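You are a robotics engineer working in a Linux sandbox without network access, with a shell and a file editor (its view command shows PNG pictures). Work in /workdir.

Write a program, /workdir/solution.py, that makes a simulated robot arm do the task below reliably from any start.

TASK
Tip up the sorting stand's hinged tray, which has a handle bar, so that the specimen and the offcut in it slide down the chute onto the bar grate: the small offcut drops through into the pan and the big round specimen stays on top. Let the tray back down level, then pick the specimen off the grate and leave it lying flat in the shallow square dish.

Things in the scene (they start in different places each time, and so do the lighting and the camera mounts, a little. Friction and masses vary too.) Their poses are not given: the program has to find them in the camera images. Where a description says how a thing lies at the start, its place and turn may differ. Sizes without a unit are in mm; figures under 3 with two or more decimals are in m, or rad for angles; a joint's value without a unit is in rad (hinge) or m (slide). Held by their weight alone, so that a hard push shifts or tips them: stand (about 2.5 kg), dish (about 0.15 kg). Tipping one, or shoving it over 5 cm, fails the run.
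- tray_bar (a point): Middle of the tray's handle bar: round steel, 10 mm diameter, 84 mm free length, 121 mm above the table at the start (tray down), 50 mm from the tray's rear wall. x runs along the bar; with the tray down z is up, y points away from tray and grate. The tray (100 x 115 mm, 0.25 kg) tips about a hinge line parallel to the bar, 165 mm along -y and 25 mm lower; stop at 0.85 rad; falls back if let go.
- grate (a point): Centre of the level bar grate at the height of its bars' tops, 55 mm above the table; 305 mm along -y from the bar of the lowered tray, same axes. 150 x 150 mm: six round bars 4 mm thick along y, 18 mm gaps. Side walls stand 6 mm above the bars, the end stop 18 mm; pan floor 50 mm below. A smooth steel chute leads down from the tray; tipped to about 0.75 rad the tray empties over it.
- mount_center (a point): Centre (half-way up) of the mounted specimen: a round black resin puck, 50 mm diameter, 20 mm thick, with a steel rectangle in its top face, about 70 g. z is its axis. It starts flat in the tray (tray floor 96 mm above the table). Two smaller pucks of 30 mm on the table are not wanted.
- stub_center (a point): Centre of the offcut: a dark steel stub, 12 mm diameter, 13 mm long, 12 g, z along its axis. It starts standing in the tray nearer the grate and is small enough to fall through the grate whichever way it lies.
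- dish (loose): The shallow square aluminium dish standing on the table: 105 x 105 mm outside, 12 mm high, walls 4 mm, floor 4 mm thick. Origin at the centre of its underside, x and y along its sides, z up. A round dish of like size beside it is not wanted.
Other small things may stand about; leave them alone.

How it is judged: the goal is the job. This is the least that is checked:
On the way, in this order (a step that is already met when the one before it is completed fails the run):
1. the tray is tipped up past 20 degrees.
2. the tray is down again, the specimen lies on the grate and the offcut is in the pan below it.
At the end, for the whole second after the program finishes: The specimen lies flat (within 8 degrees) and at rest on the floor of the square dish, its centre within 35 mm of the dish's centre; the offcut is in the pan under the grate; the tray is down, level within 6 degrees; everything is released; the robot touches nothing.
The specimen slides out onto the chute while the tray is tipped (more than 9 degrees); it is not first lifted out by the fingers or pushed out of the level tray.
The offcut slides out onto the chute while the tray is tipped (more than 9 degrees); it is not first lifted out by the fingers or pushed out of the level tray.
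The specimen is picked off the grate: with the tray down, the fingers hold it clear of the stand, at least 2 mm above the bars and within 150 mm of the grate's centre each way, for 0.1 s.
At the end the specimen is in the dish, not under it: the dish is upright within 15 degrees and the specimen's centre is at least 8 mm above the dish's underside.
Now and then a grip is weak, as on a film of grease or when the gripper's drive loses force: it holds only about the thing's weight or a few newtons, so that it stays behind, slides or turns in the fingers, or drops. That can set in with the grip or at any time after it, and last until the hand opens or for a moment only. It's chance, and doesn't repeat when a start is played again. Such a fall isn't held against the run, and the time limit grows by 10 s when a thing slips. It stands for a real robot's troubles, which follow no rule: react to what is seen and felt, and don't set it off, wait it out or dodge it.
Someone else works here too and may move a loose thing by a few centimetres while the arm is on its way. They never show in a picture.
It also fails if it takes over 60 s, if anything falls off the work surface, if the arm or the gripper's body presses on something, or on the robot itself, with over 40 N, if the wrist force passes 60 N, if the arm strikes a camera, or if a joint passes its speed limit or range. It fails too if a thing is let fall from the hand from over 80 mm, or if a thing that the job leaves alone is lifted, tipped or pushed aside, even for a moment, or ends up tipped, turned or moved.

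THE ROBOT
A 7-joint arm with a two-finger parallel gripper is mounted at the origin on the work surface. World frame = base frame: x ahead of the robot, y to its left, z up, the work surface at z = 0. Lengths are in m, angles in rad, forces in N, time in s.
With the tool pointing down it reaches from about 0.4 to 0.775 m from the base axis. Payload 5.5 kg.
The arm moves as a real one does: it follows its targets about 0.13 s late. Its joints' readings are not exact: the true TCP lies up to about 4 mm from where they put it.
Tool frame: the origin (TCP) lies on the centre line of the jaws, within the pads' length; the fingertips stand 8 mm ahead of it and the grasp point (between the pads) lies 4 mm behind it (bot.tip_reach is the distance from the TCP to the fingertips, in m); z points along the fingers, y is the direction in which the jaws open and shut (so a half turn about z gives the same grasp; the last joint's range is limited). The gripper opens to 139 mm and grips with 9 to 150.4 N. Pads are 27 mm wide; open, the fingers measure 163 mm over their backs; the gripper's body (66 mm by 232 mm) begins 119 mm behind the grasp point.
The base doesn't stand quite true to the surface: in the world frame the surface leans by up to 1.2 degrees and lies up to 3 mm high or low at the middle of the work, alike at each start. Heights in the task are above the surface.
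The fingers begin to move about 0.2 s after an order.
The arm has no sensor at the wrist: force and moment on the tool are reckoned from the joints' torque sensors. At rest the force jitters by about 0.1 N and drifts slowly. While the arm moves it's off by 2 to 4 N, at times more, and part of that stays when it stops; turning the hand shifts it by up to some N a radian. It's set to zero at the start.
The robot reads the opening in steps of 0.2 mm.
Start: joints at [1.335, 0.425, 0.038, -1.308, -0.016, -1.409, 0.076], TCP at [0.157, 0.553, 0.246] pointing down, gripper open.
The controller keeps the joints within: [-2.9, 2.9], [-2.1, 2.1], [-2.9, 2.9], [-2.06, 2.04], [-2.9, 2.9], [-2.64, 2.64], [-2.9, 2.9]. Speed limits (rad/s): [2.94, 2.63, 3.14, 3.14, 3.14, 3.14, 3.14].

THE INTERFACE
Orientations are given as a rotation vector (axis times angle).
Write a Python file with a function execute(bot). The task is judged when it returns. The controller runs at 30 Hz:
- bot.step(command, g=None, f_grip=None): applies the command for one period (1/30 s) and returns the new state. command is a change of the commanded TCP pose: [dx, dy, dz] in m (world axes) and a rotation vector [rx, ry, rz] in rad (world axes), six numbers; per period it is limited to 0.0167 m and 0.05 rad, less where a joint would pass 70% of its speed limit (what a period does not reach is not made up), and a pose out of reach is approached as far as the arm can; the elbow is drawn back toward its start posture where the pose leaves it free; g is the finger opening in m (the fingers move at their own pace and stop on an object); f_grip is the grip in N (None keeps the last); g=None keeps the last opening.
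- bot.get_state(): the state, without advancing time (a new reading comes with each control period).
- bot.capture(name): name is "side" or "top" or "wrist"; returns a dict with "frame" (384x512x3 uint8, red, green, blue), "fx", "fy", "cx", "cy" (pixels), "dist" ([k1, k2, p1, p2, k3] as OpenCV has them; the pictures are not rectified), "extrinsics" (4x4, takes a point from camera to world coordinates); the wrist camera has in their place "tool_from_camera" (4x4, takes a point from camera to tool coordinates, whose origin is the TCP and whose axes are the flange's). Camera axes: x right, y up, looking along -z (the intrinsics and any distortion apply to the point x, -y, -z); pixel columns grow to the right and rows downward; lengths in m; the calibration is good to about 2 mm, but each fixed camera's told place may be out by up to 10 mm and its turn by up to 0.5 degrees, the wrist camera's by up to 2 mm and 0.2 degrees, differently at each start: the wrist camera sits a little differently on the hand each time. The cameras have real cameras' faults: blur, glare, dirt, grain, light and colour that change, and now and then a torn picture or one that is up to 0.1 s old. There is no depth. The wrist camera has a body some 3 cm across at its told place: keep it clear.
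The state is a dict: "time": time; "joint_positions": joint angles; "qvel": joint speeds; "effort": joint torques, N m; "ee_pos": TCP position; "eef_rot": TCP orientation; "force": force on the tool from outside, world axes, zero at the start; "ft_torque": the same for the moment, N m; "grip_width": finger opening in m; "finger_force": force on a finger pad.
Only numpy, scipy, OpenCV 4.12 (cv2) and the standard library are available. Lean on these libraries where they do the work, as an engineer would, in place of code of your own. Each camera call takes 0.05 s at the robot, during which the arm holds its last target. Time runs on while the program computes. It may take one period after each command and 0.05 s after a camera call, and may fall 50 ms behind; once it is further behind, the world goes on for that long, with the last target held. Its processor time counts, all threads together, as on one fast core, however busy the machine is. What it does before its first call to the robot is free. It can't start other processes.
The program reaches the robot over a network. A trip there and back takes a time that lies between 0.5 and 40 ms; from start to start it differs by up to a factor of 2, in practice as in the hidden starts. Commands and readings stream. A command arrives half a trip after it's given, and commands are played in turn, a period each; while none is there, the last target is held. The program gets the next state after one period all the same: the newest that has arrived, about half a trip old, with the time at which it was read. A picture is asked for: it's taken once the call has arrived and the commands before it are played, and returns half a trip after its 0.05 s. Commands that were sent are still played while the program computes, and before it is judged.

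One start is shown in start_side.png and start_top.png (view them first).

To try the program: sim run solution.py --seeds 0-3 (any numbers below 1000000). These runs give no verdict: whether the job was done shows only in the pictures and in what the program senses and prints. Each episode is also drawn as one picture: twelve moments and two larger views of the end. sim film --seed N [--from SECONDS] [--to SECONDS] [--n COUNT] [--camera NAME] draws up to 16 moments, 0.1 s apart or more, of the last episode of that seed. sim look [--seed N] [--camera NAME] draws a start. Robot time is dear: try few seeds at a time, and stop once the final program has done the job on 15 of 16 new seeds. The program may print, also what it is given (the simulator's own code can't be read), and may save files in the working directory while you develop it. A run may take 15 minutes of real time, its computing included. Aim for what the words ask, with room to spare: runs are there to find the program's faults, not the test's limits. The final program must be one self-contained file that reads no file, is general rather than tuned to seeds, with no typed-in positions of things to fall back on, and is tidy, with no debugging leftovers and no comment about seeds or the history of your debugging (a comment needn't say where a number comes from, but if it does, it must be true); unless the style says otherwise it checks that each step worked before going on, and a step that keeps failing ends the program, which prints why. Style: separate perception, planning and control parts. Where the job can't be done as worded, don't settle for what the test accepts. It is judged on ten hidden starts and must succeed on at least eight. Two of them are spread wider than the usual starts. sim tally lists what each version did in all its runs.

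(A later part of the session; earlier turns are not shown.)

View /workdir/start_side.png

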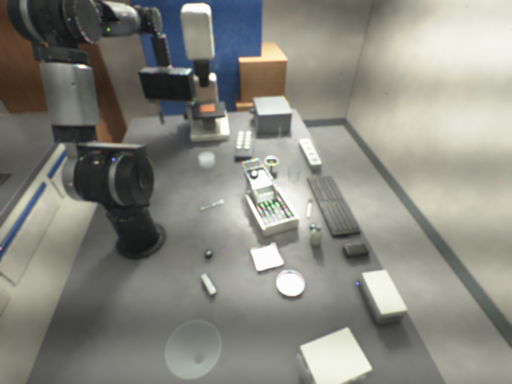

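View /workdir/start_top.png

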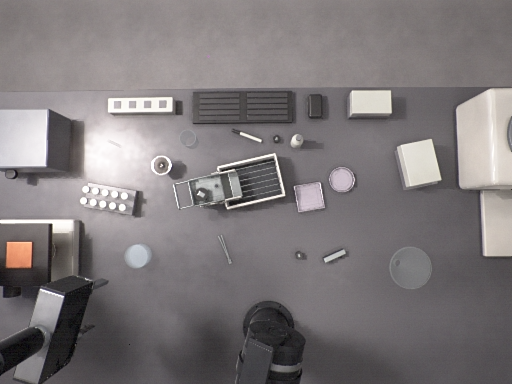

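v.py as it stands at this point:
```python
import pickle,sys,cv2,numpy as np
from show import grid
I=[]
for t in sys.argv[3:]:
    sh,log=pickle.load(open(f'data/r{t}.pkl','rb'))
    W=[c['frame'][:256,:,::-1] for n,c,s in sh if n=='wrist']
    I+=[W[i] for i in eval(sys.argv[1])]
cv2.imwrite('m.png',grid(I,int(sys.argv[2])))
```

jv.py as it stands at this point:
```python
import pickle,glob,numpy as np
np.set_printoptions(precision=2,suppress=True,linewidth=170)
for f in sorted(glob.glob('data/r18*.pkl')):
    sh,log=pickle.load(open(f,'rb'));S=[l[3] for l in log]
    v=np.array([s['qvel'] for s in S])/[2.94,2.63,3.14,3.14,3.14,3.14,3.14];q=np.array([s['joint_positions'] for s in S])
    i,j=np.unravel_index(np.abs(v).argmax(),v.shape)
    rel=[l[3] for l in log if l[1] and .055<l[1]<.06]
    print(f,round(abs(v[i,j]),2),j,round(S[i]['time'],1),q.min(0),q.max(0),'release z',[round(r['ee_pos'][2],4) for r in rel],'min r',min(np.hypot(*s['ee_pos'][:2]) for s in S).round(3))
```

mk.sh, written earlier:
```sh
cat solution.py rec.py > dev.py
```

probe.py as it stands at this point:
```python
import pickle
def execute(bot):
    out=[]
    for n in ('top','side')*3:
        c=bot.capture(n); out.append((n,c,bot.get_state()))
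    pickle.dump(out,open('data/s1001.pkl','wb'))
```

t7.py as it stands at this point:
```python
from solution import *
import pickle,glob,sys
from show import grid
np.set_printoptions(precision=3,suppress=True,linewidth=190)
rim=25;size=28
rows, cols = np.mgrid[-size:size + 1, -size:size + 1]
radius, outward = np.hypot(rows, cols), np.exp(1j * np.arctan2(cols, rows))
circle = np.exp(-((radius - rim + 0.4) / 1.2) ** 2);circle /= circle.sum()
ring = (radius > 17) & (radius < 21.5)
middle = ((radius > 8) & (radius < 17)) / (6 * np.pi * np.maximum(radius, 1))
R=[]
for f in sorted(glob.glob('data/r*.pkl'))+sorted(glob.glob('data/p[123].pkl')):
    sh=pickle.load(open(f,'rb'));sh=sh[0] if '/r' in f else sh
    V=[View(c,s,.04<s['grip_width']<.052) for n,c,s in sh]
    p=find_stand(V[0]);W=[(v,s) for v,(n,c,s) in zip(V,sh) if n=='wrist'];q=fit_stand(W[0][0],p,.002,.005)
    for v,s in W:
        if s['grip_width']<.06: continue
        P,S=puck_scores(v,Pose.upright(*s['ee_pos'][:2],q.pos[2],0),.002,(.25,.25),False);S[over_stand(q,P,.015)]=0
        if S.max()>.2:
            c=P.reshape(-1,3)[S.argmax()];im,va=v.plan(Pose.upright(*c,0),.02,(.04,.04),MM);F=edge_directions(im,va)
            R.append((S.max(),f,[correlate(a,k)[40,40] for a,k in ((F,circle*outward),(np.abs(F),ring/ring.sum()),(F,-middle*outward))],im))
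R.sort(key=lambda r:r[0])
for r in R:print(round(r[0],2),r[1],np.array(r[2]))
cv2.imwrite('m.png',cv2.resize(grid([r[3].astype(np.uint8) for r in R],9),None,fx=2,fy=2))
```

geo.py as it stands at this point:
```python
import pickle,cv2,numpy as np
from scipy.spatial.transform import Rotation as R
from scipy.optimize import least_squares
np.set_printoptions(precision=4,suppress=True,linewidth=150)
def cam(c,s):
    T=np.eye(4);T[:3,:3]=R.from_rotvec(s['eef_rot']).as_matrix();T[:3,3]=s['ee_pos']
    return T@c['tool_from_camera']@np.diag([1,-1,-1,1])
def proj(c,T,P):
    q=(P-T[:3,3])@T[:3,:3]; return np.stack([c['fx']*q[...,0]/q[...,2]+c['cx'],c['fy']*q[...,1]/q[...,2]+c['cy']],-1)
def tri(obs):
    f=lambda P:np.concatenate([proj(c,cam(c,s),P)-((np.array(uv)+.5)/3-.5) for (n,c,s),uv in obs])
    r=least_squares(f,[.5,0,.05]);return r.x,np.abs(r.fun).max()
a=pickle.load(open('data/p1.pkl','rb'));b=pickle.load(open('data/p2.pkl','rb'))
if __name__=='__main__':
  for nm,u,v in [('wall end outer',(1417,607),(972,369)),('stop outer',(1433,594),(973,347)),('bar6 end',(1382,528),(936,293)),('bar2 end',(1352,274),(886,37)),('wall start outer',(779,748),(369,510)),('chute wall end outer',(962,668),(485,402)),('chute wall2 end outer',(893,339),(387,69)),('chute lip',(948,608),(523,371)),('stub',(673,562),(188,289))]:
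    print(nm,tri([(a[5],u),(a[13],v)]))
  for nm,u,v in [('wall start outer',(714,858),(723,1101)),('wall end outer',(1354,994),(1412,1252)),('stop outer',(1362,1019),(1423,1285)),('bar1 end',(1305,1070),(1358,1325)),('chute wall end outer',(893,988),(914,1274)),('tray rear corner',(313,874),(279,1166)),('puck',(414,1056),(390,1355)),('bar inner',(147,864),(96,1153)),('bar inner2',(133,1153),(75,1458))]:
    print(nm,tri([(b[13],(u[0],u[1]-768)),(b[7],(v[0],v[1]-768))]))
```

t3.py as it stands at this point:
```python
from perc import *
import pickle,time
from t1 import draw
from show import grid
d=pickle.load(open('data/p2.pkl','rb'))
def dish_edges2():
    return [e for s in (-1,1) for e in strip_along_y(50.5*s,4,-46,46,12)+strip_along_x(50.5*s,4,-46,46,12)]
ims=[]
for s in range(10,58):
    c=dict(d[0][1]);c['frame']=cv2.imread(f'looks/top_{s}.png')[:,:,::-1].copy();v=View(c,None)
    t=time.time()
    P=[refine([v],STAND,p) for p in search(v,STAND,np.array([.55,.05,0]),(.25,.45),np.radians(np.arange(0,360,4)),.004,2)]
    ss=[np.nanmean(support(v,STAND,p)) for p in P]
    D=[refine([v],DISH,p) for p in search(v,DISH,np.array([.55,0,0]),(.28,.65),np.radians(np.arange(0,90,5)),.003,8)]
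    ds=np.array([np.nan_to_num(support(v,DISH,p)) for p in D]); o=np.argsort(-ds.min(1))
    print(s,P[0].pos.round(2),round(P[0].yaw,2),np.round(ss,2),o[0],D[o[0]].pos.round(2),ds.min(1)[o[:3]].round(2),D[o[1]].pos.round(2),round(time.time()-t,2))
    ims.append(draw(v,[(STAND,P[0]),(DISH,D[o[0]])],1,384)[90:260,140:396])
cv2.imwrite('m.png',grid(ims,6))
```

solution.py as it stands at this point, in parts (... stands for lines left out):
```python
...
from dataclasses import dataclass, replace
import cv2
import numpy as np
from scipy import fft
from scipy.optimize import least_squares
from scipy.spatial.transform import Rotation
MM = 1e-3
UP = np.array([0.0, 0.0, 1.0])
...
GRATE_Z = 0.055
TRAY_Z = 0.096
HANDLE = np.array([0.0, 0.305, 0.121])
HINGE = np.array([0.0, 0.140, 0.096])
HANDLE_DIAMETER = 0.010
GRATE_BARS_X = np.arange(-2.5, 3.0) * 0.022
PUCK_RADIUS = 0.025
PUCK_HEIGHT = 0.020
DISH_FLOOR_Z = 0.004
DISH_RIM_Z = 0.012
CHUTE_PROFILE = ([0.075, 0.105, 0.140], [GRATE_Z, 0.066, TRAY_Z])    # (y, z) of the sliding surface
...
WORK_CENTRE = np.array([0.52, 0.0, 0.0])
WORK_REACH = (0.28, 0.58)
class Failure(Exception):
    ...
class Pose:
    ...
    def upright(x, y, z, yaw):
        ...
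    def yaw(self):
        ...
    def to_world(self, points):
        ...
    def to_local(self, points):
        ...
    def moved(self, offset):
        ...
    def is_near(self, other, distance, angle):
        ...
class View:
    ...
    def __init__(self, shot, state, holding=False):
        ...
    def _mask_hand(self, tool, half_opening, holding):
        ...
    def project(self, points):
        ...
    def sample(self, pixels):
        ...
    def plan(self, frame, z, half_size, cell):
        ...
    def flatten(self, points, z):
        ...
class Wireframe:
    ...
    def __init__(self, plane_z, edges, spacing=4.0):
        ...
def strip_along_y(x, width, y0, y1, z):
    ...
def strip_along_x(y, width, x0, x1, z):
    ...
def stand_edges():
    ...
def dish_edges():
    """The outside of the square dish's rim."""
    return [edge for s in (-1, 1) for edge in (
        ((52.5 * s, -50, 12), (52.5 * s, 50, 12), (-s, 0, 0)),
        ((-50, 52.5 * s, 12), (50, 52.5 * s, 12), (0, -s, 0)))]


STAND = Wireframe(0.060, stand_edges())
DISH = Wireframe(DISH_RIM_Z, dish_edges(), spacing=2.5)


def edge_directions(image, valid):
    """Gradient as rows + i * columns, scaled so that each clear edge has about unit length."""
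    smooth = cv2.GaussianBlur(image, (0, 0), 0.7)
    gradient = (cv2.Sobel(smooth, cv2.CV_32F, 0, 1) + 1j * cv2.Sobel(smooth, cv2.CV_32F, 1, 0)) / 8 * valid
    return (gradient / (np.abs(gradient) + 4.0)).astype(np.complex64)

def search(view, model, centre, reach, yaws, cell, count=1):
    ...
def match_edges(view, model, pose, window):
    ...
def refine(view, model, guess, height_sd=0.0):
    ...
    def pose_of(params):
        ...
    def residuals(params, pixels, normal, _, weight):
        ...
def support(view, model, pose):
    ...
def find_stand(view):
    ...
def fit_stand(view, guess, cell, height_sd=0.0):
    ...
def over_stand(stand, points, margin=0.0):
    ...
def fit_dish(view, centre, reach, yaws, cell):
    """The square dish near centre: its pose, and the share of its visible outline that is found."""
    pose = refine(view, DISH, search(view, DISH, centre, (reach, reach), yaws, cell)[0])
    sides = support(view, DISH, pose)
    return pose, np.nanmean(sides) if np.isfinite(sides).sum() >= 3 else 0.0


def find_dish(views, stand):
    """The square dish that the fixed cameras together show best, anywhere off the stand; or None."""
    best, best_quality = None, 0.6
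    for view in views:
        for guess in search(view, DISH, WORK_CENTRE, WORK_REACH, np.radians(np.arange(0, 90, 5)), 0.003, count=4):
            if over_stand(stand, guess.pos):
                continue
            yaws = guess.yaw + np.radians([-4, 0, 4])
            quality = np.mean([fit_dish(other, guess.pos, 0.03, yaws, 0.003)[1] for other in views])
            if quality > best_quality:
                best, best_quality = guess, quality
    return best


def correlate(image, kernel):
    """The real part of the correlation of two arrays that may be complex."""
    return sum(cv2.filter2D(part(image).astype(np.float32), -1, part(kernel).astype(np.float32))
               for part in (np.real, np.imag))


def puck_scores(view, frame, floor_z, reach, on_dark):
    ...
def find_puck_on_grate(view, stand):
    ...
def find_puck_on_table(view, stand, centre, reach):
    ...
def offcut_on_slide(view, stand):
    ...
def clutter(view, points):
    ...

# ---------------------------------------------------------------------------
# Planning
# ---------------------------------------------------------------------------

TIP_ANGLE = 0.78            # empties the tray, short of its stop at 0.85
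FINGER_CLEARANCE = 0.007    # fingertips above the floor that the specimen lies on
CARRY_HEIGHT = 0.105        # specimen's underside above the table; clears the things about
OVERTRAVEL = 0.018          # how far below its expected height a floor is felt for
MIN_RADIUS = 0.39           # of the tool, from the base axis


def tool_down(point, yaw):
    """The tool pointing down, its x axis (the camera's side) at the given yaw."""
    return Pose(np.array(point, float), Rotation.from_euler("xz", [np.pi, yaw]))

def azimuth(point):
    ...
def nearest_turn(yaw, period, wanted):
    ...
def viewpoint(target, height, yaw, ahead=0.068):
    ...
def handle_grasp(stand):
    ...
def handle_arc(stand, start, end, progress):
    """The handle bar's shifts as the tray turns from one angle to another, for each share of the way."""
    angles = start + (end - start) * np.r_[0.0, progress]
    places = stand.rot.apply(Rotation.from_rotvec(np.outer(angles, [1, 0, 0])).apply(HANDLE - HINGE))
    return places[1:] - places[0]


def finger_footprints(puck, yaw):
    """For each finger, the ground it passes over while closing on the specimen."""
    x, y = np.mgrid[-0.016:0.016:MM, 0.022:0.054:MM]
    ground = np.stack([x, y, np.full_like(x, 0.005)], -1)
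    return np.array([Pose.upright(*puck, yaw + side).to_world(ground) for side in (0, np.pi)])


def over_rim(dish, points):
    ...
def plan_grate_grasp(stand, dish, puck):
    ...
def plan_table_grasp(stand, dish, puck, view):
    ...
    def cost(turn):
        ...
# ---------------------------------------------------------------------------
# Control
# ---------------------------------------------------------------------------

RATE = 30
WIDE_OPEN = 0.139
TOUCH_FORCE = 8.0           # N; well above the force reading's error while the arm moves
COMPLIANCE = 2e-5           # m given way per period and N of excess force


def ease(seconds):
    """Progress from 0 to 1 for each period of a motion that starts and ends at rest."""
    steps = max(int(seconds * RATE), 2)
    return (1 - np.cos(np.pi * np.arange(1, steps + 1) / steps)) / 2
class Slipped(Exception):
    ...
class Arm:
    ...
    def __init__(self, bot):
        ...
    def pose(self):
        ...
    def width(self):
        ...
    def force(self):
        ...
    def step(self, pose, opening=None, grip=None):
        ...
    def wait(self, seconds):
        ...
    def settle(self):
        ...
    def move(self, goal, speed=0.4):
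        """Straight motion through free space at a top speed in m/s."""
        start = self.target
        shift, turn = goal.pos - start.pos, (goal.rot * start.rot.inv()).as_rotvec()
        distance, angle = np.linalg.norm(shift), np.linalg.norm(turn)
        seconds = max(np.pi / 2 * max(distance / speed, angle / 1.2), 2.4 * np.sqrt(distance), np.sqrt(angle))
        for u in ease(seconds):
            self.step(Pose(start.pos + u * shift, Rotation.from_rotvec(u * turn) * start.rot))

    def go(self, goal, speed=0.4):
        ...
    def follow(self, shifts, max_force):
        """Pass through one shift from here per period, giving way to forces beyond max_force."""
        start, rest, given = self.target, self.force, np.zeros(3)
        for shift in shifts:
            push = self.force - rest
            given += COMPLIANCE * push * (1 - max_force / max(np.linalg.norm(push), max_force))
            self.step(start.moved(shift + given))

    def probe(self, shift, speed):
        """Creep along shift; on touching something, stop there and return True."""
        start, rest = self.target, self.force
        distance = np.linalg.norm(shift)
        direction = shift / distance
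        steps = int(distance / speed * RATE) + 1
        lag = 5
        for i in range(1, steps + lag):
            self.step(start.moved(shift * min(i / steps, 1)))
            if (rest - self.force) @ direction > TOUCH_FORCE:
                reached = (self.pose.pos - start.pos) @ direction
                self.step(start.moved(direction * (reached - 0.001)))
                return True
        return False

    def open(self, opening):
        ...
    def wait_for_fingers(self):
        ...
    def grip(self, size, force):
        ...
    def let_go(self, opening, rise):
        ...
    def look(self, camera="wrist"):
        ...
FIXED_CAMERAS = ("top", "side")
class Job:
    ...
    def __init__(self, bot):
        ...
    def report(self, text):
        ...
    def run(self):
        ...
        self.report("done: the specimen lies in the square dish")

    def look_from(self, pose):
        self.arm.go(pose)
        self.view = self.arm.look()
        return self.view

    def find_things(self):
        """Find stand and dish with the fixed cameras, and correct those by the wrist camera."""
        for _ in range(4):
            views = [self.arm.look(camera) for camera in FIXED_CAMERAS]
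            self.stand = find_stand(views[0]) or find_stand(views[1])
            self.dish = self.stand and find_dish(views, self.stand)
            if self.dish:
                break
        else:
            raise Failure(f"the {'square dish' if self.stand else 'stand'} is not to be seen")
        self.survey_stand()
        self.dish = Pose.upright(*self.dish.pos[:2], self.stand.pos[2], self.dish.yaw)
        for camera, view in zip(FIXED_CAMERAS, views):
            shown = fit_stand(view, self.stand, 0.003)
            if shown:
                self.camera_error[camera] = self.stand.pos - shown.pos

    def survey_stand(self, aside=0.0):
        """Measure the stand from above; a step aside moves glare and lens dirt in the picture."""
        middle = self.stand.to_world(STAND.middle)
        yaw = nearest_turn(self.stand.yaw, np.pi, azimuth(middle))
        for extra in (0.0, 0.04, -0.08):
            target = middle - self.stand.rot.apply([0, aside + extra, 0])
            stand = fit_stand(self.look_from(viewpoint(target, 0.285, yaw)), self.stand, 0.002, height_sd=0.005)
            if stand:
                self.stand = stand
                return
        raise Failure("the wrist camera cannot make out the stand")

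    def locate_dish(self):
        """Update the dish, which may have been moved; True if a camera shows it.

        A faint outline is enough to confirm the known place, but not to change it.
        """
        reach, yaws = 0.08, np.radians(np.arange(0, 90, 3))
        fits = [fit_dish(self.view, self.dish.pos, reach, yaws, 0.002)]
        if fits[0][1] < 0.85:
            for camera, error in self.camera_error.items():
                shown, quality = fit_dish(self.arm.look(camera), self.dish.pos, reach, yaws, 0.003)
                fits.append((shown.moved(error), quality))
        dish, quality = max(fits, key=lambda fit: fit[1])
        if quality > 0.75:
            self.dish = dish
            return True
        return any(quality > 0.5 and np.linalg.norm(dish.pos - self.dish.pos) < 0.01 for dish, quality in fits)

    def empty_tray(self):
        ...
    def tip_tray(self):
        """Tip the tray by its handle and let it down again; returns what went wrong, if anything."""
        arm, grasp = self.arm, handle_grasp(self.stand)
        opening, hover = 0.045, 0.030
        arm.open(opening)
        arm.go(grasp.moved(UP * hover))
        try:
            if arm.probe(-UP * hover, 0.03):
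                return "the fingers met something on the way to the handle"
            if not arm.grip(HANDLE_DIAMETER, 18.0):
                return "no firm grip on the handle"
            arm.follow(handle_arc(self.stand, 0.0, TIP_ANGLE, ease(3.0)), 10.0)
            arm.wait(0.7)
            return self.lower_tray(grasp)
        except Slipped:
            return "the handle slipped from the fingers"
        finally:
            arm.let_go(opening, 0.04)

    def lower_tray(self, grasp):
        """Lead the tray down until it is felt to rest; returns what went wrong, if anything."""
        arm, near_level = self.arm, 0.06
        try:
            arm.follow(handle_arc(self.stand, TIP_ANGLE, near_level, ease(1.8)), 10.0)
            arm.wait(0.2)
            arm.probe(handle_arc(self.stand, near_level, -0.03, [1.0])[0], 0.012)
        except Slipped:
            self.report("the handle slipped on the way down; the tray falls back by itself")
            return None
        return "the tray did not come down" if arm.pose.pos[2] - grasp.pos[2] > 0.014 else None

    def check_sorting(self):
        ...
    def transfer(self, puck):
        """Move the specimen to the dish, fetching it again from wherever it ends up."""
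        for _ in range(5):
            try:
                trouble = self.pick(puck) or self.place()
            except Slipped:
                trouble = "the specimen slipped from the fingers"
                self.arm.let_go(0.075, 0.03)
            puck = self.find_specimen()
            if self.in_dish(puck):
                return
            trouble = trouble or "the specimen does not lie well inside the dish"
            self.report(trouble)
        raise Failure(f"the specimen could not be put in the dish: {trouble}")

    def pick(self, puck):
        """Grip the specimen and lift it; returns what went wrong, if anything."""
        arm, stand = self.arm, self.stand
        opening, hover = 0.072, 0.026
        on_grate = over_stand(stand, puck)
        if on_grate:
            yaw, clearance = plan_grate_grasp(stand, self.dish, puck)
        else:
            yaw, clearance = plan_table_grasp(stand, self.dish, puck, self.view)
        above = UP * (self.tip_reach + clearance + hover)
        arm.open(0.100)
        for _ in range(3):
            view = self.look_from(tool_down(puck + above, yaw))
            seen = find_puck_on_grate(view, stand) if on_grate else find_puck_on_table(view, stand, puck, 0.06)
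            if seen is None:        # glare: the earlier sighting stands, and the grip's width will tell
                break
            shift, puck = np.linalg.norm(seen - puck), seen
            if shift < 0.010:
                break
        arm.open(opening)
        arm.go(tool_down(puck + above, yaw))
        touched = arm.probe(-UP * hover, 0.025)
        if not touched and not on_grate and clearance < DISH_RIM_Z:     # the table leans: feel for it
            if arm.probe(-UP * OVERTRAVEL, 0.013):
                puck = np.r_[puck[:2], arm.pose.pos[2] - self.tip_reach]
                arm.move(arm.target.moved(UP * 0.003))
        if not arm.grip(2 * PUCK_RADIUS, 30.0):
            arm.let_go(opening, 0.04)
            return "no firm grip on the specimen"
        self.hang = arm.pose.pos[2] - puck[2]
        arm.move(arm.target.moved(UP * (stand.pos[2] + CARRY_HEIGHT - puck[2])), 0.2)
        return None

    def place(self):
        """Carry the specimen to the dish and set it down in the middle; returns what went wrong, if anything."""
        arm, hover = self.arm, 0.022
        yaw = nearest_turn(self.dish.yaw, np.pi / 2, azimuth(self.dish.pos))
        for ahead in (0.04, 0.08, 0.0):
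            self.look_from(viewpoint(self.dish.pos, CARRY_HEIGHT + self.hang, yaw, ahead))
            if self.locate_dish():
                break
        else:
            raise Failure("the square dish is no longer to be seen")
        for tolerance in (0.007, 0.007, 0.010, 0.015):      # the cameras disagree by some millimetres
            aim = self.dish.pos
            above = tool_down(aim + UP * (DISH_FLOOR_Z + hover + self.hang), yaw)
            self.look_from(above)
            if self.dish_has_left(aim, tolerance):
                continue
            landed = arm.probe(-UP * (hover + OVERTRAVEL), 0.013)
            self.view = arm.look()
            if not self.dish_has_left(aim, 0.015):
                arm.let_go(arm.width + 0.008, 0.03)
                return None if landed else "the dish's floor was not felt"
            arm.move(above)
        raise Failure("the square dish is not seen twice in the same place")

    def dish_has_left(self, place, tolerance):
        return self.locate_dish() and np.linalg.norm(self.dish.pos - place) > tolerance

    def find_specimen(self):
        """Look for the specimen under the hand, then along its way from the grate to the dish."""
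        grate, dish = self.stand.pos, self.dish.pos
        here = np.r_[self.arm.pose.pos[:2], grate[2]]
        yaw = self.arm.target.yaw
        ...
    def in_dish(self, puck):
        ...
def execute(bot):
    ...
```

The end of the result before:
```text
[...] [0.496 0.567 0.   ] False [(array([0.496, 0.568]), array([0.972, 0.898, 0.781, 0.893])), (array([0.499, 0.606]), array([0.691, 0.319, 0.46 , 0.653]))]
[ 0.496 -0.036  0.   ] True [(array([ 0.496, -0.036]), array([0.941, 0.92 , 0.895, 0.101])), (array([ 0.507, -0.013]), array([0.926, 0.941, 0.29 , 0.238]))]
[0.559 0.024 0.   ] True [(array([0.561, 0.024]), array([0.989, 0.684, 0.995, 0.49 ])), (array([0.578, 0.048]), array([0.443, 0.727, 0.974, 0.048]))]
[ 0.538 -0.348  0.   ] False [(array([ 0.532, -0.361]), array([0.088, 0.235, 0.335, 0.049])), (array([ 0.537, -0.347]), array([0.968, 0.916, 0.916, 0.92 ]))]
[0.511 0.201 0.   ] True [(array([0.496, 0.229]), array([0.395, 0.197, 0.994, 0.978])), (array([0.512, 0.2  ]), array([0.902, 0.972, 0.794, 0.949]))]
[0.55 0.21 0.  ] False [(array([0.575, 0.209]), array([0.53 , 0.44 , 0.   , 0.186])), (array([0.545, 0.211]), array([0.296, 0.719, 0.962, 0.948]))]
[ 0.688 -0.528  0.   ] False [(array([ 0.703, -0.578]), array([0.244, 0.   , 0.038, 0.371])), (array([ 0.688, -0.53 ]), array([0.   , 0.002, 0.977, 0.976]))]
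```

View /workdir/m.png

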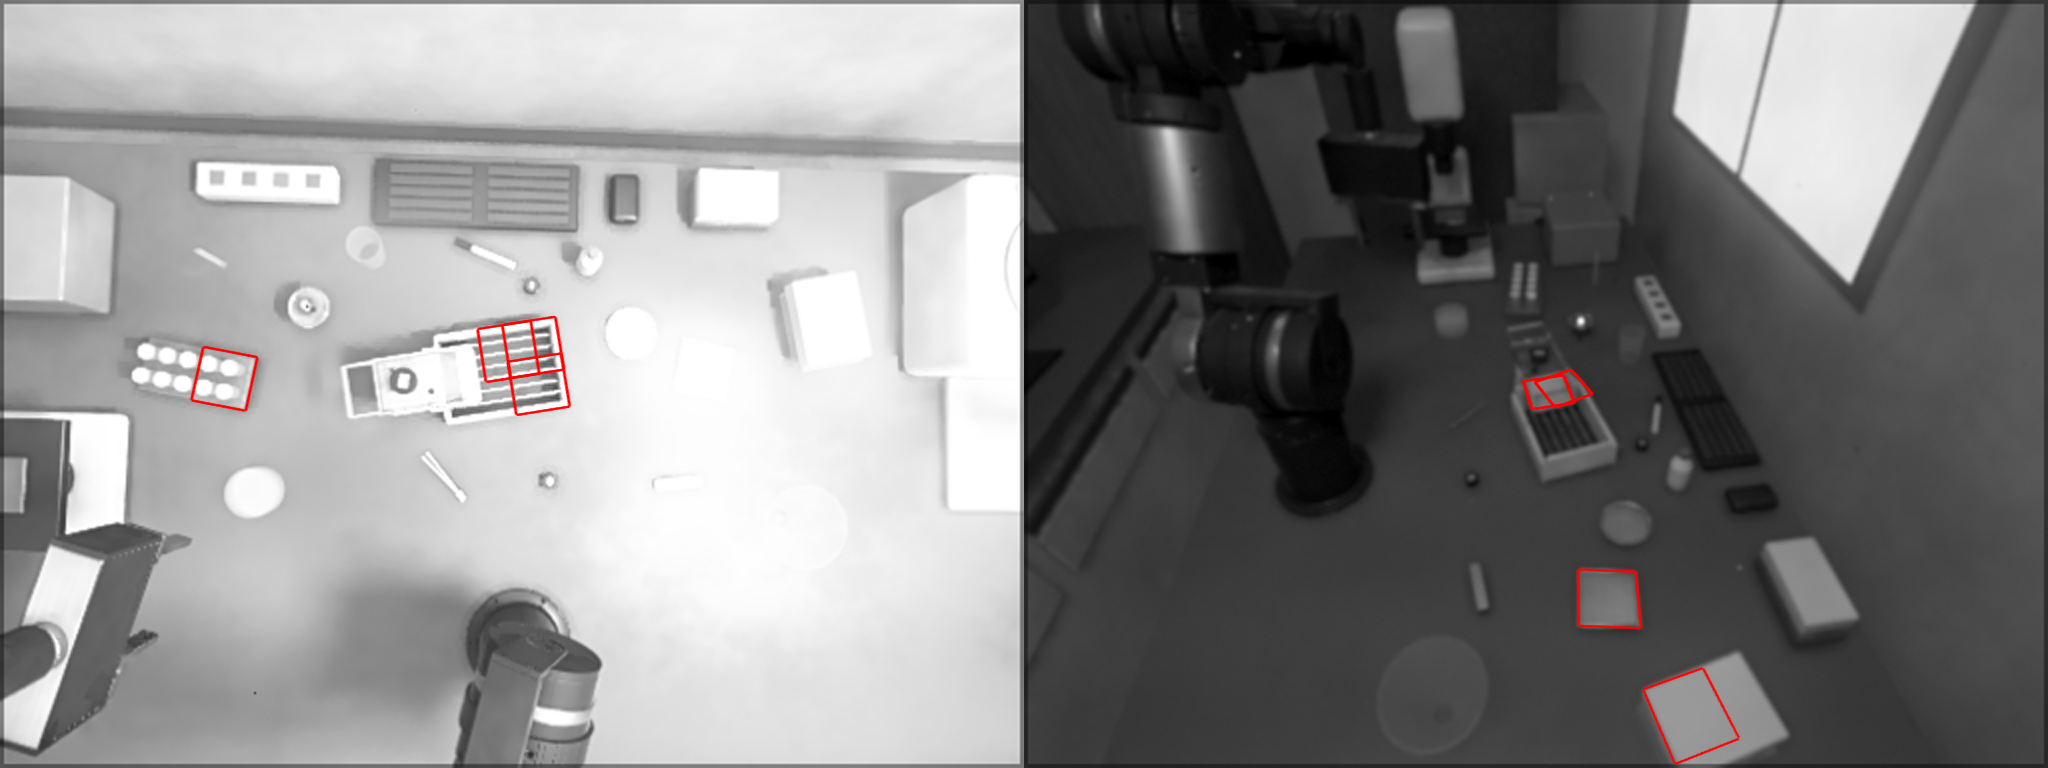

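```bash
cd /workdir; python3 - <<'E'
s=open('solution.py').read()
def rep(a,b):
    global s
    assert s.count(a)==1,a
    s=s.replace(a,b)
def block(a,b,new):
    global s
    i=s.index(a);j=s.index(b,i);s=s[:i]+new+s[j:]
block("def find_dish(views","def correlate",'''def rate_empty_dish(view, guess):
    """Near 1 if an empty square dish shows at guess, with four sides and a plain floor; near 0 in glare."""
    pose, _ = fit_dish(view, guess.pos, 0.03, guess.yaw + np.radians([-4, 0, 4]), 0.003)
    sides = np.nan_to_num(support(view, DISH, pose))
    x, y = np.mgrid[-0.030:0.031:0.002, -0.030:0.031:0.002]
    floor = pose.to_world(np.stack([x, y, np.full_like(x, DISH_FLOOR_Z)], -1))
    return (sides.mean() + sides.min()) / 2 - clutter(view, floor)


def find_dishes(views, stand):
    """Places off the stand where the square dish may be, likeliest first, each with the cameras' ratings."""
    guesses = []
    for view in views:
        for guess in search(view, DISH, WORK_CENTRE, WORK_REACH, np.radians(np.arange(0, 90, 5)), 0.003, count=8):
            known = any(np.linalg.norm(guess.pos - other.pos) < 0.025 for other in guesses)
            if not known and not over_stand(stand, guess.pos, 0.035) and 0.3 < np.hypot(*guess.pos[:2]) < 0.83:
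                guesses.append(guess)
    rated = [(guess, [rate_empty_dish(view, guess) for view in views]) for guess in guesses]
    return sorted(rated, key=lambda entry: -max(entry[1]) - sum(entry[1]))


''')
open('solution.py','w').write(s)
E
cat > t9.py <<'E'
from solution import *
import pickle,glob,time
np.set_printoptions(precision=2,suppress=True,linewidth=190)
for f in ['data/s1001.pkl']+sorted(glob.glob('data/r*.pkl')):
    sh=pickle.load(open(f,'rb'));sh=sh[0] if '/r' in f else sh
    V=[View(c,s) for n,c,s in sh];p=find_stand(V[0]);t=time.time();D=find_dishes(V[:2],p);t=time.time()-t
    W=[round(rate_empty_dish(v,D[0][0]),2).item() for v,(n,c,s) in zip(V,sh) if n=='wrist' and .12<s['ee_pos'][2]<.135 and .045<s['grip_width']<.052]
    ps=find_stand(V[1])
    print(f[5:],round(t,2),[(d.pos[:2],np.array(r)) for d,r in D[:3]],W,None if ps is None else np.linalg.norm(ps.pos-p.pos).round(3))
d=pickle.load(open('data/p2.pkl','rb'));R=[]
for s in range(10,58):
    c=dict(d[0][1]);c['frame']=cv2.imread(f'looks/top_{s}.png')[:,:,::-1].copy();v=View(c,None)
    D=find_dishes([v],find_stand(v));R.append((s,round(D[0][1][0],2).item(),round(D[1][1][0],2).item() if len(D)>1 else 0,D[0][0].pos[1].round(2).item()))
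print(R)
E
python3 t9.py | sed 's/array//g'
```

```text
s1001.pkl 0.28 [(([ 0.54, -0.35]), ([0.1, 0.8])), (([0.5 , 0.57]), ([0.35, 0.21])), (([ 0.62, -0.55]), ([0.02, 0.21]))] [] 0.017
r16948_913.pkl 0.26 [(([ 0.46, -0.21]), ([0.92, 0.99])), (([0.5 , 0.58]), ([0.07, 0.3 ])), (([0.69, 0.08]), ([0.02, 0.16]))] [0.0] 0.012
r16949_192.pkl 0.32 [(([ 0.53, -0.23]), ([0.86, 0.87])), (([0.29, 0.53]), ([0.08, 0.58])), (([0.49, 0.57]), ([0.2 , 0.36]))] [0.0] 0.003
r16949_342.pkl 0.4 [(([ 0.58, -0.36]), ([0.86, 0.79])), (([0.28, 0.54]), ([0.28, 0.64]))] [0.0] 0.025
r16949_345.pkl 0.53 [(([ 0.63, -0.32]), ([0.76, 0.97])), (([0.28, 0.56]), ([0.01, 0.67])), (([ 0.49, -0.23]), ([-0.05,  0.63]))] [0.0] 0.005
r17709_192.pkl 0.44 [(([ 0.53, -0.23]), ([0.86, 0.87])), (([0.29, 0.53]), ([0.08, 0.58])), (([0.49, 0.57]), ([0.2 , 0.36]))] [0.65] 0.003
r17710_913.pkl 0.54 [(([ 0.46, -0.21]), ([0.92, 0.99])), (([0.5 , 0.58]), ([0.07, 0.3 ])), (([0.69, 0.08]), ([0.02, 0.16]))] [0.3] 0.012
r17711_151.pkl 0.3 [(([ 0.52, -0.31]), ([0.71, 0.73])), (([0.28, 0.54]), ([0.32, 0.77])), (([0.48, 0.58]), ([0.33, 0.31]))] [0.79] 0.016
r17751_560.pkl 0.32 [(([ 0.67, -0.19]), ([0.96, 0.75])), (([0.5 , 0.47]), ([0.14, 0.39])), (([ 0.62, -0.55]), ([0.18, 0.21]))] [] 0.016
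r18016_560.pkl 0.28 [(([ 0.67, -0.19]), ([0.96, 0.75])), (([0.5 , 0.47]), ([0.14, 0.39])), (([ 0.62, -0.55]), ([0.18, 0.21]))] [0.2] 0.016
r18120_581.pkl 0.48 [(([ 0.39, -0.38]), ([0.85, 0.7 ])), (([ 0.38, -0.36]), ([0.85, 0.7 ])), (([ 0.61, -0.3 ]), ([0.15, 0.23]))] [0.6] 0.023
r18191_463.pkl 0.53 [(([ 0.58, -0.41]), ([0.77, 0.98])), (([0.27, 0.56]), ([0.01, 0.71])), (([0.49, 0.58]), ([0.09, 0.25]))] [0.32] 0.011
r18264_255.pkl 0.38 [(([ 0.62, -0.12]), ([0.98, 0.84])), (([ 0.62, -0.55]), ([0.17, 0.19]))] [0.23] None
r18623_635.pkl 0.52 [(([ 0.69, -0.2 ]), ([0.82, 0.28])), (([0.28, 0.55]), ([0.33, 0.74])), (([ 0.61, -0.55]), ([0.2 , 0.23]))] [0.41] 0.015
r18752_404.pkl 0.28 [(([ 0.5, -0.4]), ([0.94, 0.92])), (([0.26, 0.56]), ([0.08, 0.59])), (([0.59, 0.37]), ([-0.1 ,  0.44]))] [0.19] 0.009
r18838_889.pkl 0.47 [(([ 0.62, -0.36]), ([0.92, 0.91])), (([ 0.5 , -0.24]), ([0.17, 0.41])), (([0.5 , 0.58]), ([0.25, 0.26]))] [0.3] 0.003
r18839_184.pkl 0.29 [(([ 0.51, -0.32]), ([0.89, 0.89])), (([0.28, 0.55]), ([0.27, 0.6 ])), (([0.49, 0.58]), ([0.13, 0.44]))] [0.64] 0.002
r18845_402.pkl 0.3 [(([ 0.33, -0.39]), ([0.98, 0.84])), (([0.27, 0.53]), ([0.12, 0.55])), (([0.48, 0.56]), ([0.21, 0.14]))] [0.52] None
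r18851_210.pkl 0.47 [(([ 0.35, -0.32]), ([0.79, 0.96])), (([0.29, 0.53]), ([0.25, 0.75])), (([0.51, 0.58]), ([0.14, 0.34]))] [0.77] 0.018
r19056_976.pkl 0.38 [(([ 0.38, -0.33]), ([0.83, 0.83])), (([0.27, 0.56]), ([0.06, 0.53]))] [0.7] 0.013
[(10, 0.84, 0.23, -0.18), (11, 0.72, 0, -0.33), (12, 0.94, 0, -0.41), (13, 0.8, 0, -0.42), (14, 0.96, 0.08, -0.2), (15, 0.98, 0, -0.39), (16, 0.96, 0.05, -0.35), (17, 0.9, 0.06, -0.35), (18, 0.96, 0.27, -0.31), (19, 0.98, 0, -0.17), (20, 0.83, 0, -0.38), (21, 0.78, 0, -0.25), (22, 0.77, 0.06, -0.44), (23, 0.97, -0.05, -0.26), (24, 0.85, 0, -0.41), (25, 0.94, 0, -0.31), (26, 0.95, 0.42, -0.22), (27, 0.76, 0.05, -0.34), (28, 0.98, 0.13, -0.28), (29, 0.9, -0.05, -0.36), (30, 0.99, 0.25, -0.37), (31, 0.78, 0, -0.26), (32, 0.79, 0, -0.26), (33, 0.88, 0.1, -0.31), (34, 0.95, 0, -0.29), (35, 0.92, 0.28, -0.39), (36, 0.87, 0, -0.34), (37, 0.99, 0, -0.4), (38, 0.93, -0.07, -0.29), (39, 0.98, 0, -0.11), (40, 0.91, 0, -0.34), (41, 0.94, 0.26, -0.33), (42, 0.8, 0, -0.39), (43, 0.8, 0.12, -0.34), (44, 0.83, 0, -0.33), (45, 0.97, 0.14, -0.38), (46, 0.92, -0.1, -0.3), (47, 0.62, 0.05, -0.22), (48, 0.9, 0, -0.26), (49, 0.91, -0.06, -0.34), (50, 0.98, 0.24, -0.39), (51, 0.83, 0.05, -0.35), (52, 0.98, 0.2, -0.29), (53, 0.96, 0, -0.22), (54, 0.99, 0.09, -0.26), (55, 0.85, -0.02, -0.4), (56, 0.99, 0.21, -0.22), (57, 0.92, 0.16, -0.39)]
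```

```bash
cd /workdir; python3 - <<'E'
s=open('solution.py').read()
def rep(a,b):
    global s
    assert s.count(a)==1,a
    s=s.replace(a,b)
def block(a,b,new):
    global s
    i=s.index(a);j=s.index(b,i);s=s[:i]+new+s[j:]
rep('''    return sorted(rated, key=lambda entry: -max(entry[1]) - sum(entry[1]))
''','''    rated.sort(key=lambda entry: sum(entry[1]), reverse=True)
    return [(guess, ratings) for guess, ratings in rated if max(ratings) > 0.45]
''')
block("    def find_things","    def survey_stand",'''    def find_things(self):
        """Find stand and dish with the fixed cameras, and correct those by the wrist camera."""
        for _ in range(4):
            views = [self.arm.look(camera) for camera in FIXED_CAMERAS]
            self.stand = find_stand(views[0]) or find_stand(views[1])
            dishes = find_dishes(views, self.stand) if self.stand else []
            if dishes:
                break
        else:
            raise Failure(f"the {'square dish' if self.stand else 'stand'} is not to be seen")
        self.survey_stand()
        for camera, view in zip(FIXED_CAMERAS, views):
            shown = fit_stand(view, self.stand, 0.003)
            if shown:
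                self.camera_error[camera] = self.stand.pos - shown.pos
        self.dish = self.choose_dish(dishes[:3])

    def choose_dish(self, candidates):
        """The candidate that two cameras show; the wrist camera decides where the fixed ones disagree."""
        home = self.arm.target
        for ahead in (0.068, 0.0):
            for guess, ratings in candidates:
                place = np.r_[guess.pos[:2], self.stand.pos[2]]
                if min(ratings) > 0.6:
                    return Pose(place, guess.rot)
                view = self.look_from(viewpoint(place, 0.24, azimuth(place), ahead))
                dish, quality = fit_dish(view, place, 0.06, SQUARE_YAWS, 0.002)
                self.arm.move(home)
                if quality > 0.7:
                    return dish
        raise Failure("no two cameras agree on the square dish")

''')
rep("        reach, yaws = 0.08, np.radians(np.arange(0, 90, 3))\n","")
s=s.replace("self.dish.pos, reach, yaws,","self.dish.pos, 0.08, SQUARE_YAWS,")
rep("DISH = Wireframe(DISH_RIM_Z, dish_edges(), spacing=2.5)\n","DISH = Wireframe(DISH_RIM_Z, dish_edges(), spacing=2.5)\nSQUARE_YAWS = np.radians(np.arange(0, 90, 3))\n")
rep("search(view, DISH, WORK_CENTRE, WORK_REACH, np.radians(np.arange(0, 90, 5)), 0.003, count=8)","search(view, DISH, WORK_CENTRE, WORK_REACH, SQUARE_YAWS, 0.003, count=8)")
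# planning
rep("CARRY_HEIGHT = 0.105        # specimen's underside above the table; clears the things about\n","")
rep("OVERTRAVEL = 0.018          # how far below its expected height a floor is felt for\n","")
rep("def finger_footprints",'''def carry_height(stand, start, end):
    """Height of the specimen's underside on the way: low, unless the way passes chute or tray."""
    way = np.linspace(start, end, 30)
    passes_tray = over_stand(stand, way, 0.06) & (stand.to_local(way)[:, 1] > 0.03)
    return 0.155 if passes_tray.any() else 0.105


def finger_footprints''')
rep("0.022:0.054:MM","0.022:0.056:MM")
# control
rep("COMPLIANCE = 2e-5 ","""BUMP_FORCE = 20.0           # N; a rise by this much in free space is a collision
SLOW = 0.014                # m/s, close to things and onto things that yield
CREEP = 0.006               # m/s, where the fingertips may meet a hard floor
COMPLIANCE = 2e-5 """)
rep('''        for u in ease(seconds):
            self.step(Pose(start.pos + u * shift, Rotation.from_rotvec(u * turn) * start.rot))
''','''        force_limit = np.linalg.norm(self.force) + BUMP_FORCE
        for u in ease(seconds):
            self.step(Pose(start.pos + u * shift, Rotation.from_rotvec(u * turn) * start.rot))
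            if np.linalg.norm(self.force) > force_limit:
                self.step(self.pose)
                raise Failure("the hand ran into something")
''')
block("    def probe(self","    def open(",'''    def probe(self, direction, slow, creep=0.0):
        """Advance one distance slowly and another at a creep; on touching something, stop and return True."""
        start, rest = self.target, self.force
        direction = direction / np.linalg.norm(direction)
        end = slow + creep
        for distance in np.r_[np.arange(0, slow, SLOW / RATE), np.arange(slow, end, CREEP / RATE), [end] * 5]:
            self.step(start.moved(direction * distance))
            if (rest - self.force) @ direction > TOUCH_FORCE:
                reached = (self.pose.pos - start.pos) @ direction
                self.step(start.moved(direction * (reached - 0.001)))
                return True
        return False

''')
rep("opening, hover = 0.045, 0.030","opening, hover = 0.045, 0.028")
rep("arm.probe(-UP * hover, 0.03)","arm.probe(-UP, hover)")
rep("arm.probe(handle_arc(self.stand, near_level, -0.03, [1.0])[0], 0.012)","arm.probe(handle_arc(self.stand, near_level, 0.0, [1.0])[0], 0.015)")
block("    def pick(self","    def dish_has_left",'''    def pick(self, puck):
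        """Grip the specimen; returns what went wrong, if anything."""
        arm, stand = self.arm, self.stand
        opening, hover = 0.078, 0.024
        on_grate = over_stand(stand, puck)
        arm.open(opening)
        if on_grate:
            yaw, clearance = plan_grate_grasp(stand, self.dish, puck)
        else:
            yaw, clearance = plan_table_grasp(stand, self.dish, puck, self.view)
            arm.move(tool_down(puck + UP * 0.16, yaw))
        above = UP * (self.tip_reach + clearance + hover)
        for _ in range(3):
            view = self.look_from(tool_down(puck + above, yaw))
            seen = find_puck_on_grate(view, stand) if on_grate else find_puck_on_table(view, stand, puck, 0.06)
            if seen is None:        # glare: the earlier sighting stands, and the grip's width will tell
                break
            shift, puck = np.linalg.norm(seen - puck), seen
            if shift < 0.010:
                break
        arm.go(tool_down(puck + above, yaw))
        # The table leans, so its height is less sure than the grate's: reach further down there.
        on_open_table = not on_grate and clearance < DISH_RIM_Z
        arm.probe(-UP, hover, 0.005 if on_open_table else 0.0)
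        if not arm.grip(2 * PUCK_RADIUS, 30.0):
            arm.let_go(opening, 0.04)
            return "no firm grip on the specimen"
        self.hang = max(arm.pose.pos[2] - puck[2], self.tip_reach + FINGER_CLEARANCE)
        return None

    def carry(self):
        """Lift the specimen and bring it to where the dish is in sight."""
        arm, start = self.arm, self.arm.target.pos
        height = carry_height(self.stand, start, self.dish.pos) + self.hang
        arm.move(arm.target.moved(UP * (self.stand.pos[2] + height - start[2])), 0.2)
        yaw = nearest_turn(self.dish.yaw, np.pi / 2, azimuth(self.dish.pos))
        for ahead in (0.04, 0.08, 0.0):
            self.look_from(viewpoint(self.dish.pos, height, yaw, ahead))
            if self.locate_dish():
                return
        raise Failure("the square dish is no longer to be seen")

    def place(self):
        """Set the specimen down in the middle of the dish; returns what went wrong, if anything."""
        arm, yaw, hover = self.arm, self.arm.target.yaw, 0.022
        for tolerance in (0.007, 0.007, 0.010, 0.015):      # the cameras disagree by some millimetres
            aim = self.dish.pos
            above = tool_down(aim + UP * (DISH_FLOOR_Z + hover + self.hang), yaw)
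            self.look_from(above)
            if self.dish_has_left(aim, tolerance):
                continue
            landed = arm.probe(-UP, hover - 0.002, 0.020)
            self.view = arm.look()
            if not self.dish_has_left(aim, 0.015):
                arm.let_go(arm.width + 0.008, 0.03)
                return None if landed else "the dish's floor was not felt"
            arm.move(above)
        raise Failure("the square dish is not seen twice in the same place")

''')
rep('''                trouble = self.pick(puck) or self.place()
''','''                trouble = self.pick(puck)
                if not trouble:
                    self.carry()
                    trouble = self.place()
''')
rep("self.arm.let_go(0.075, 0.03)","self.arm.let_go(0.078, 0.03)")
open('solution.py','w').write(s)
E
sh mk.sh; (cat solution.py rec.py; echo "MODES=[(2,53)]"; cat inj.py) > i2.py; sim run i2.py --seeds 51; sim run dev.py --seeds 1001,47
```

```text
seed 51: ran (41.03 s, 0.87 s of it while the program computed)
  peaks (forces smoothed over 0.04 s; joint_speed as a share of its limit): {'wrist_N': 14.03, 'joint_speed': 0.38}
  printed:
    inject (2, 53)
     16.8 s  the specimen is on the grate; tray and chute are empty
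     26.5 s  the specimen slipped from the fingers
     39.6 s  done: the specimen lies in the square dish
    rec 19569_976
seed 51 drawn, picture: /workdir/pics/film_29_51.png
1 run
seed 1001: ran (36.43 s, 1.1 s of it while the program computed)
  peaks (forces smoothed over 0.04 s; joint_speed as a share of its limit): {'wrist_N': 13.9, 'joint_speed': 0.54}; upsets: ['dish was moved 31 mm at 27.7 s']
  printed:
     20.9 s  the specimen is on the grate; tray and chute are empty
     34.9 s  done: the specimen lies in the square dish
    rec 19624_165
seed 47: ran (37.03 s, 0.89 s of it while the program computed)
  peaks (forces smoothed over 0.04 s; joint_speed as a share of its limit): {'wrist_N': 16.98, 'joint_speed': 0.46}
  printed:
     21.2 s  the specimen is on the grate; tray and chute are empty
     35.5 s  done: the specimen lies in the square dish
    rec 19625_635
seed 47 drawn, picture: /workdir/pics/film_31_47.png
seed 1001 drawn, picture: /workdir/pics/film_31_1001.png
2 run
```

```bash
cd /workdir; python3 v.py "[1,2,3,4,-2,-1]" 3 19569_976 19624_165 19625_635; python3 jv.py >/dev/null; sed -i 's/r18\*/r19*/' jv.py; python3 jv.py
```

View /workdir/m.png

```text
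data/r19056_976.pkl 0.38 6 22.1 [-0.59  0.14 -0.35 -1.99 -0.07 -1.46  0.08] [ 1.33  0.71  0.11 -1.1   0.16 -0.69  1.65] release z [np.float64(0.0173)] min r 0.392
data/r19569_976.pkl 0.38 6 23.7 [-0.59  0.14 -0.35 -1.98 -0.07 -1.46  0.08] [ 1.33  0.71  0.11 -1.11  0.16 -0.71  1.66] release z [np.float64(0.0238)] min r 0.392
data/r19624_165.pkl 0.54 6 27.7 [-0.65  0.14 -0.41 -1.65 -0.07 -1.43 -0.37] [ 1.33  0.73  0.12 -1.22  0.18 -0.97  1.33] release z [np.float64(0.0236)] min r 0.422
data/r19625_635.pkl 0.46 6 28.2 [-0.42  0.25 -0.33 -1.72 -0.17 -1.53 -0.21] [ 1.33  0.86  0.25 -0.97  0.16 -0.94  1.95] release z [np.float64(0.0246)] min r 0.486
```

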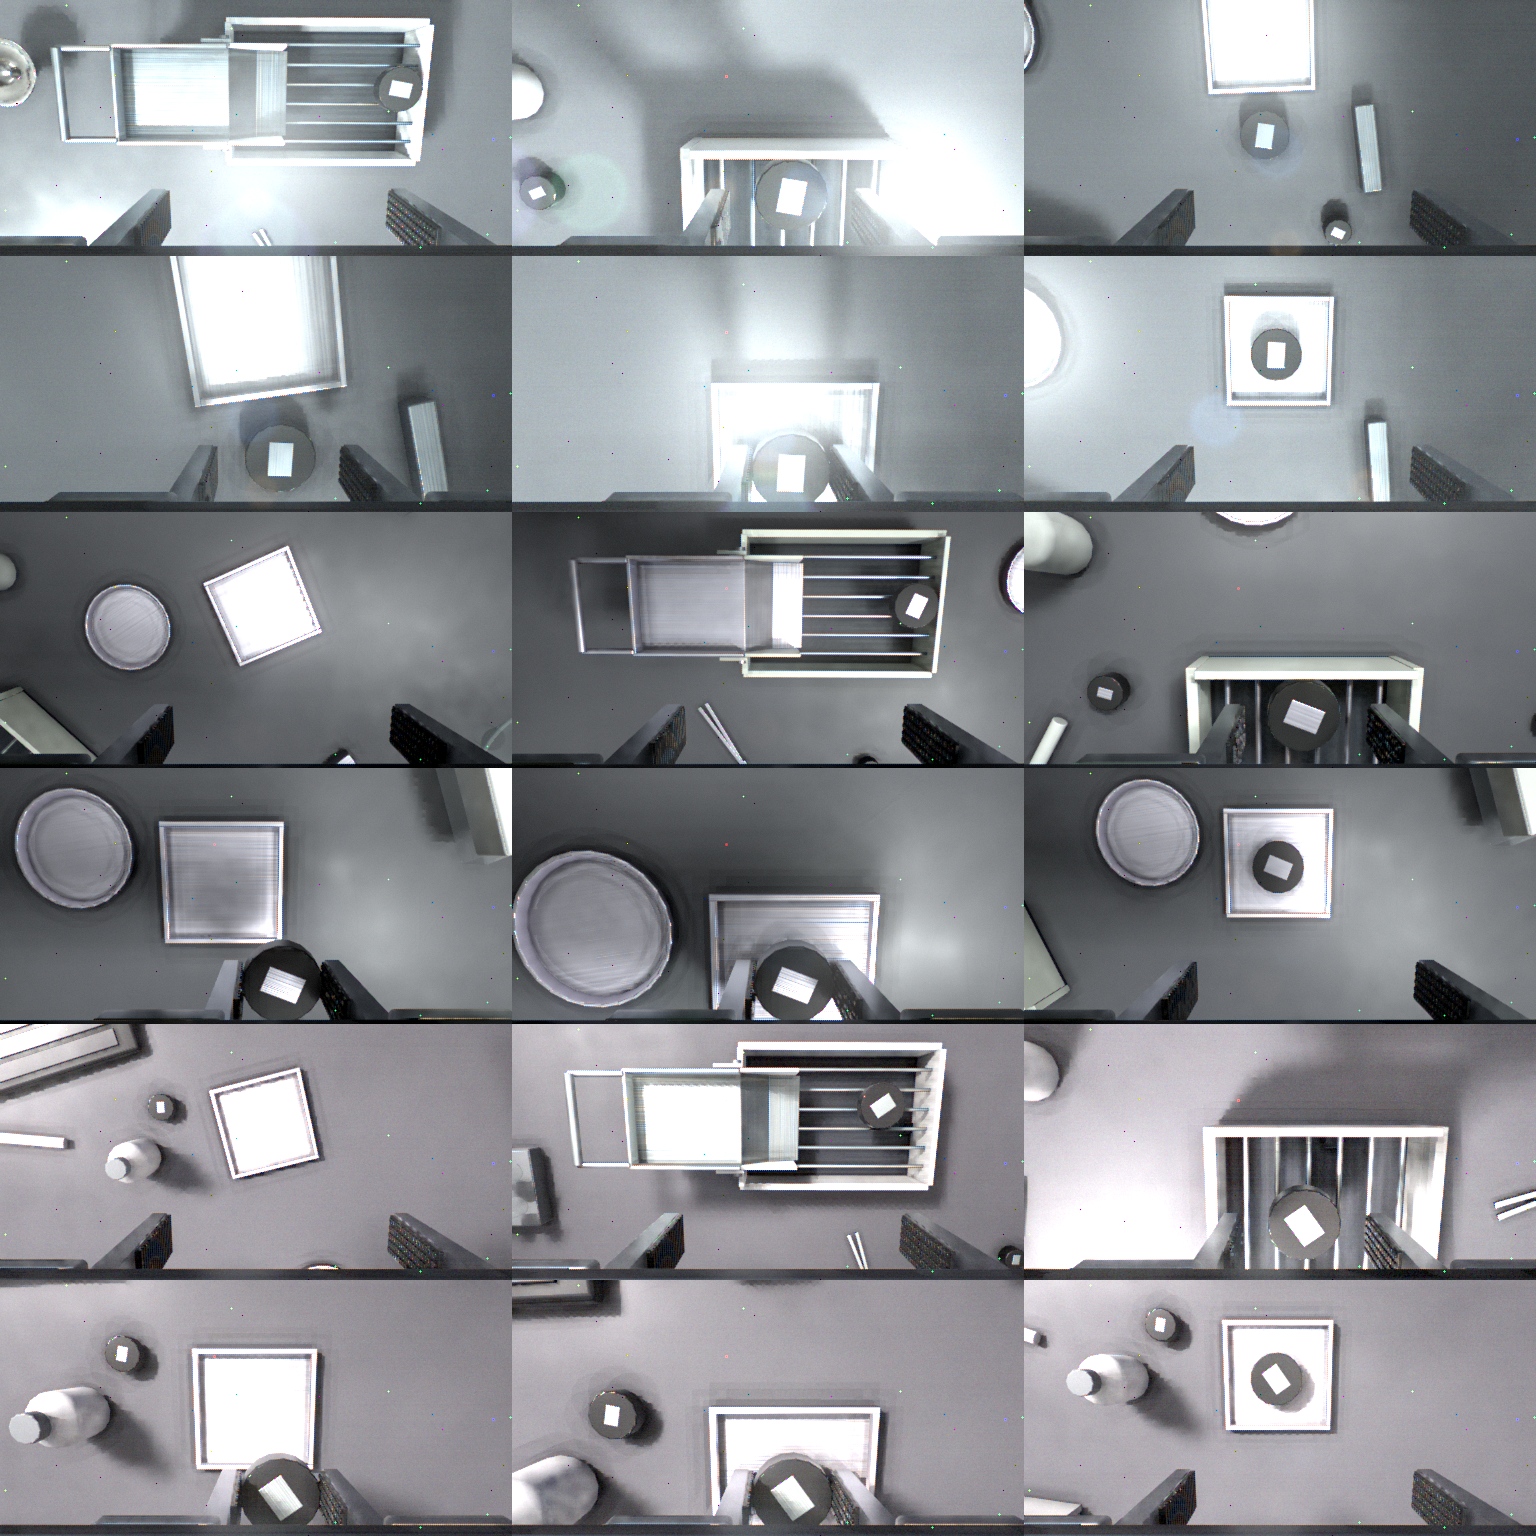

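```bash
cd /workdir; python3 -c "
from geo import *
sh,log=pickle.load(open('data/r19625_635.pkl','rb'));W=[x for x in sh if x[0]=='wrist']
print(tri([(W[1],(118*3+1,144*3+1)),(W[4],(29*3+1,147*3+1)),(W[-1],(56*3+1,102*3+1))]))"
```

```text
(array([ 0.6868, -0.0595,  0.0998]), np.float64(2.203768983195687))
```

```bash
cd /workdir; python3 - <<'E'
s=open('solution.py').read()
s=s.replace("else 0.105","else 0.120").replace('"""Height of the specimen\'s underside on the way: low, unless the way passes chute or tray."""','"""Height of the specimen\'s underside on the way: above bench clutter, and higher past chute or tray."""')
open('solution.py','w').write(s)
E
awk 'length>120' solution.py; sim run solution.py --seeds 2000-2003; sim run solution.py --seeds 2004-2007
```

```text
seed 2000: ran (31.73 s, 0.75 s of it while the program computed)
  peaks (forces smoothed over 0.04 s; joint_speed as a share of its limit): {'wrist_N': 20.42, 'joint_speed': 0.56}; upsets: ['dish was moved 18 mm at 23.6 s']
  printed:
     16.8 s  the specimen is on the grate; tray and chute are empty
     30.3 s  done: the specimen lies in the square dish
seed 2001: ran (33.21 s, 0.98 s of it while the program computed)
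  peaks (forces smoothed over 0.04 s; joint_speed as a share of its limit): {'wrist_N': 14.18, 'joint_speed': 0.51}
  printed:
     17.2 s  the specimen is on the grate; tray and chute are empty
     31.7 s  done: the specimen lies in the square dish
seed 2002: ran (32.55 s, 0.72 s of it while the program computed)
  peaks (forces smoothed over 0.04 s; joint_speed as a share of its limit): {'wrist_N': 16.72, 'joint_speed': 0.55}
  printed:
     17.0 s  the specimen is on the grate; tray and chute are empty
     31.1 s  done: the specimen lies in the square dish
seed 2003: ran (32.82 s, 1.55 s of it while the program computed)
  peaks (forces smoothed over 0.04 s; joint_speed as a share of its limit): {'wrist_N': 15.57, 'joint_speed': 0.59}
  printed:
     17.1 s  the specimen is on the grate; tray and chute are empty
     31.3 s  done: the specimen lies in the square dish
seed 2000 drawn, picture: /workdir/pics/film_35_2000.png
seed 2001 drawn, picture: /workdir/pics/film_35_2001.png
seed 2002 drawn, picture: /workdir/pics/film_35_2002.png
seed 2003 drawn, picture: /workdir/pics/film_35_2003.png
4 run
seed 2004: ran (32.62 s, 0.85 s of it while the program computed)
  peaks (forces smoothed over 0.04 s; joint_speed as a share of its limit): {'wrist_N': 16.29, 'joint_speed': 0.3}; upsets: ['dish was moved 35 mm at 19.0 s']
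  printed:
     17.4 s  the specimen is on the grate; tray and chute are empty
     31.1 s  done: the specimen lies in the square dish
seed 2005: ran (32.25 s, 1.0 s of it while the program computed)
  peaks (forces smoothed over 0.04 s; joint_speed as a share of its limit): {'wrist_N': 18.53, 'joint_speed': 0.5}; upsets: ['dish was moved 27 mm at 23.7 s']
  printed:
     16.8 s  the specimen is on the grate; tray and chute are empty
     30.6 s  done: the specimen lies in the square dish
seed 2006: ran (36.67 s, 0.86 s of it while the program computed)
  peaks (forces smoothed over 0.04 s; joint_speed as a share of its limit): {'wrist_N': 16.45, 'joint_speed': 0.48}; upsets: ['dish was moved 24 mm at 4.1 s']
  printed:
     21.5 s  the specimen is on the grate; tray and chute are empty
     35.3 s  done: the specimen lies in the square dish
seed 2007: ran (33.55 s, 1.57 s of it while the program computed)
  peaks (forces smoothed over 0.04 s; joint_speed as a share of its limit): {'wrist_N': 15.37, 'joint_speed': 0.48}; upsets: ['dish was moved 34 mm at 24.4 s']
  printed:
     17.9 s  the specimen is on the grate; tray and chute are empty
     32.0 s  done: the specimen lies in the square dish
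seed 2004 drawn, picture: /workdir/pics/film_39_2004.png
seed 2005 drawn, picture: /workdir/pics/film_39_2005.png
seed 2006 drawn, picture: /workdir/pics/film_39_2006.png
seed 2007 drawn, picture: /workdir/pics/film_39_2007.png
4 run
```

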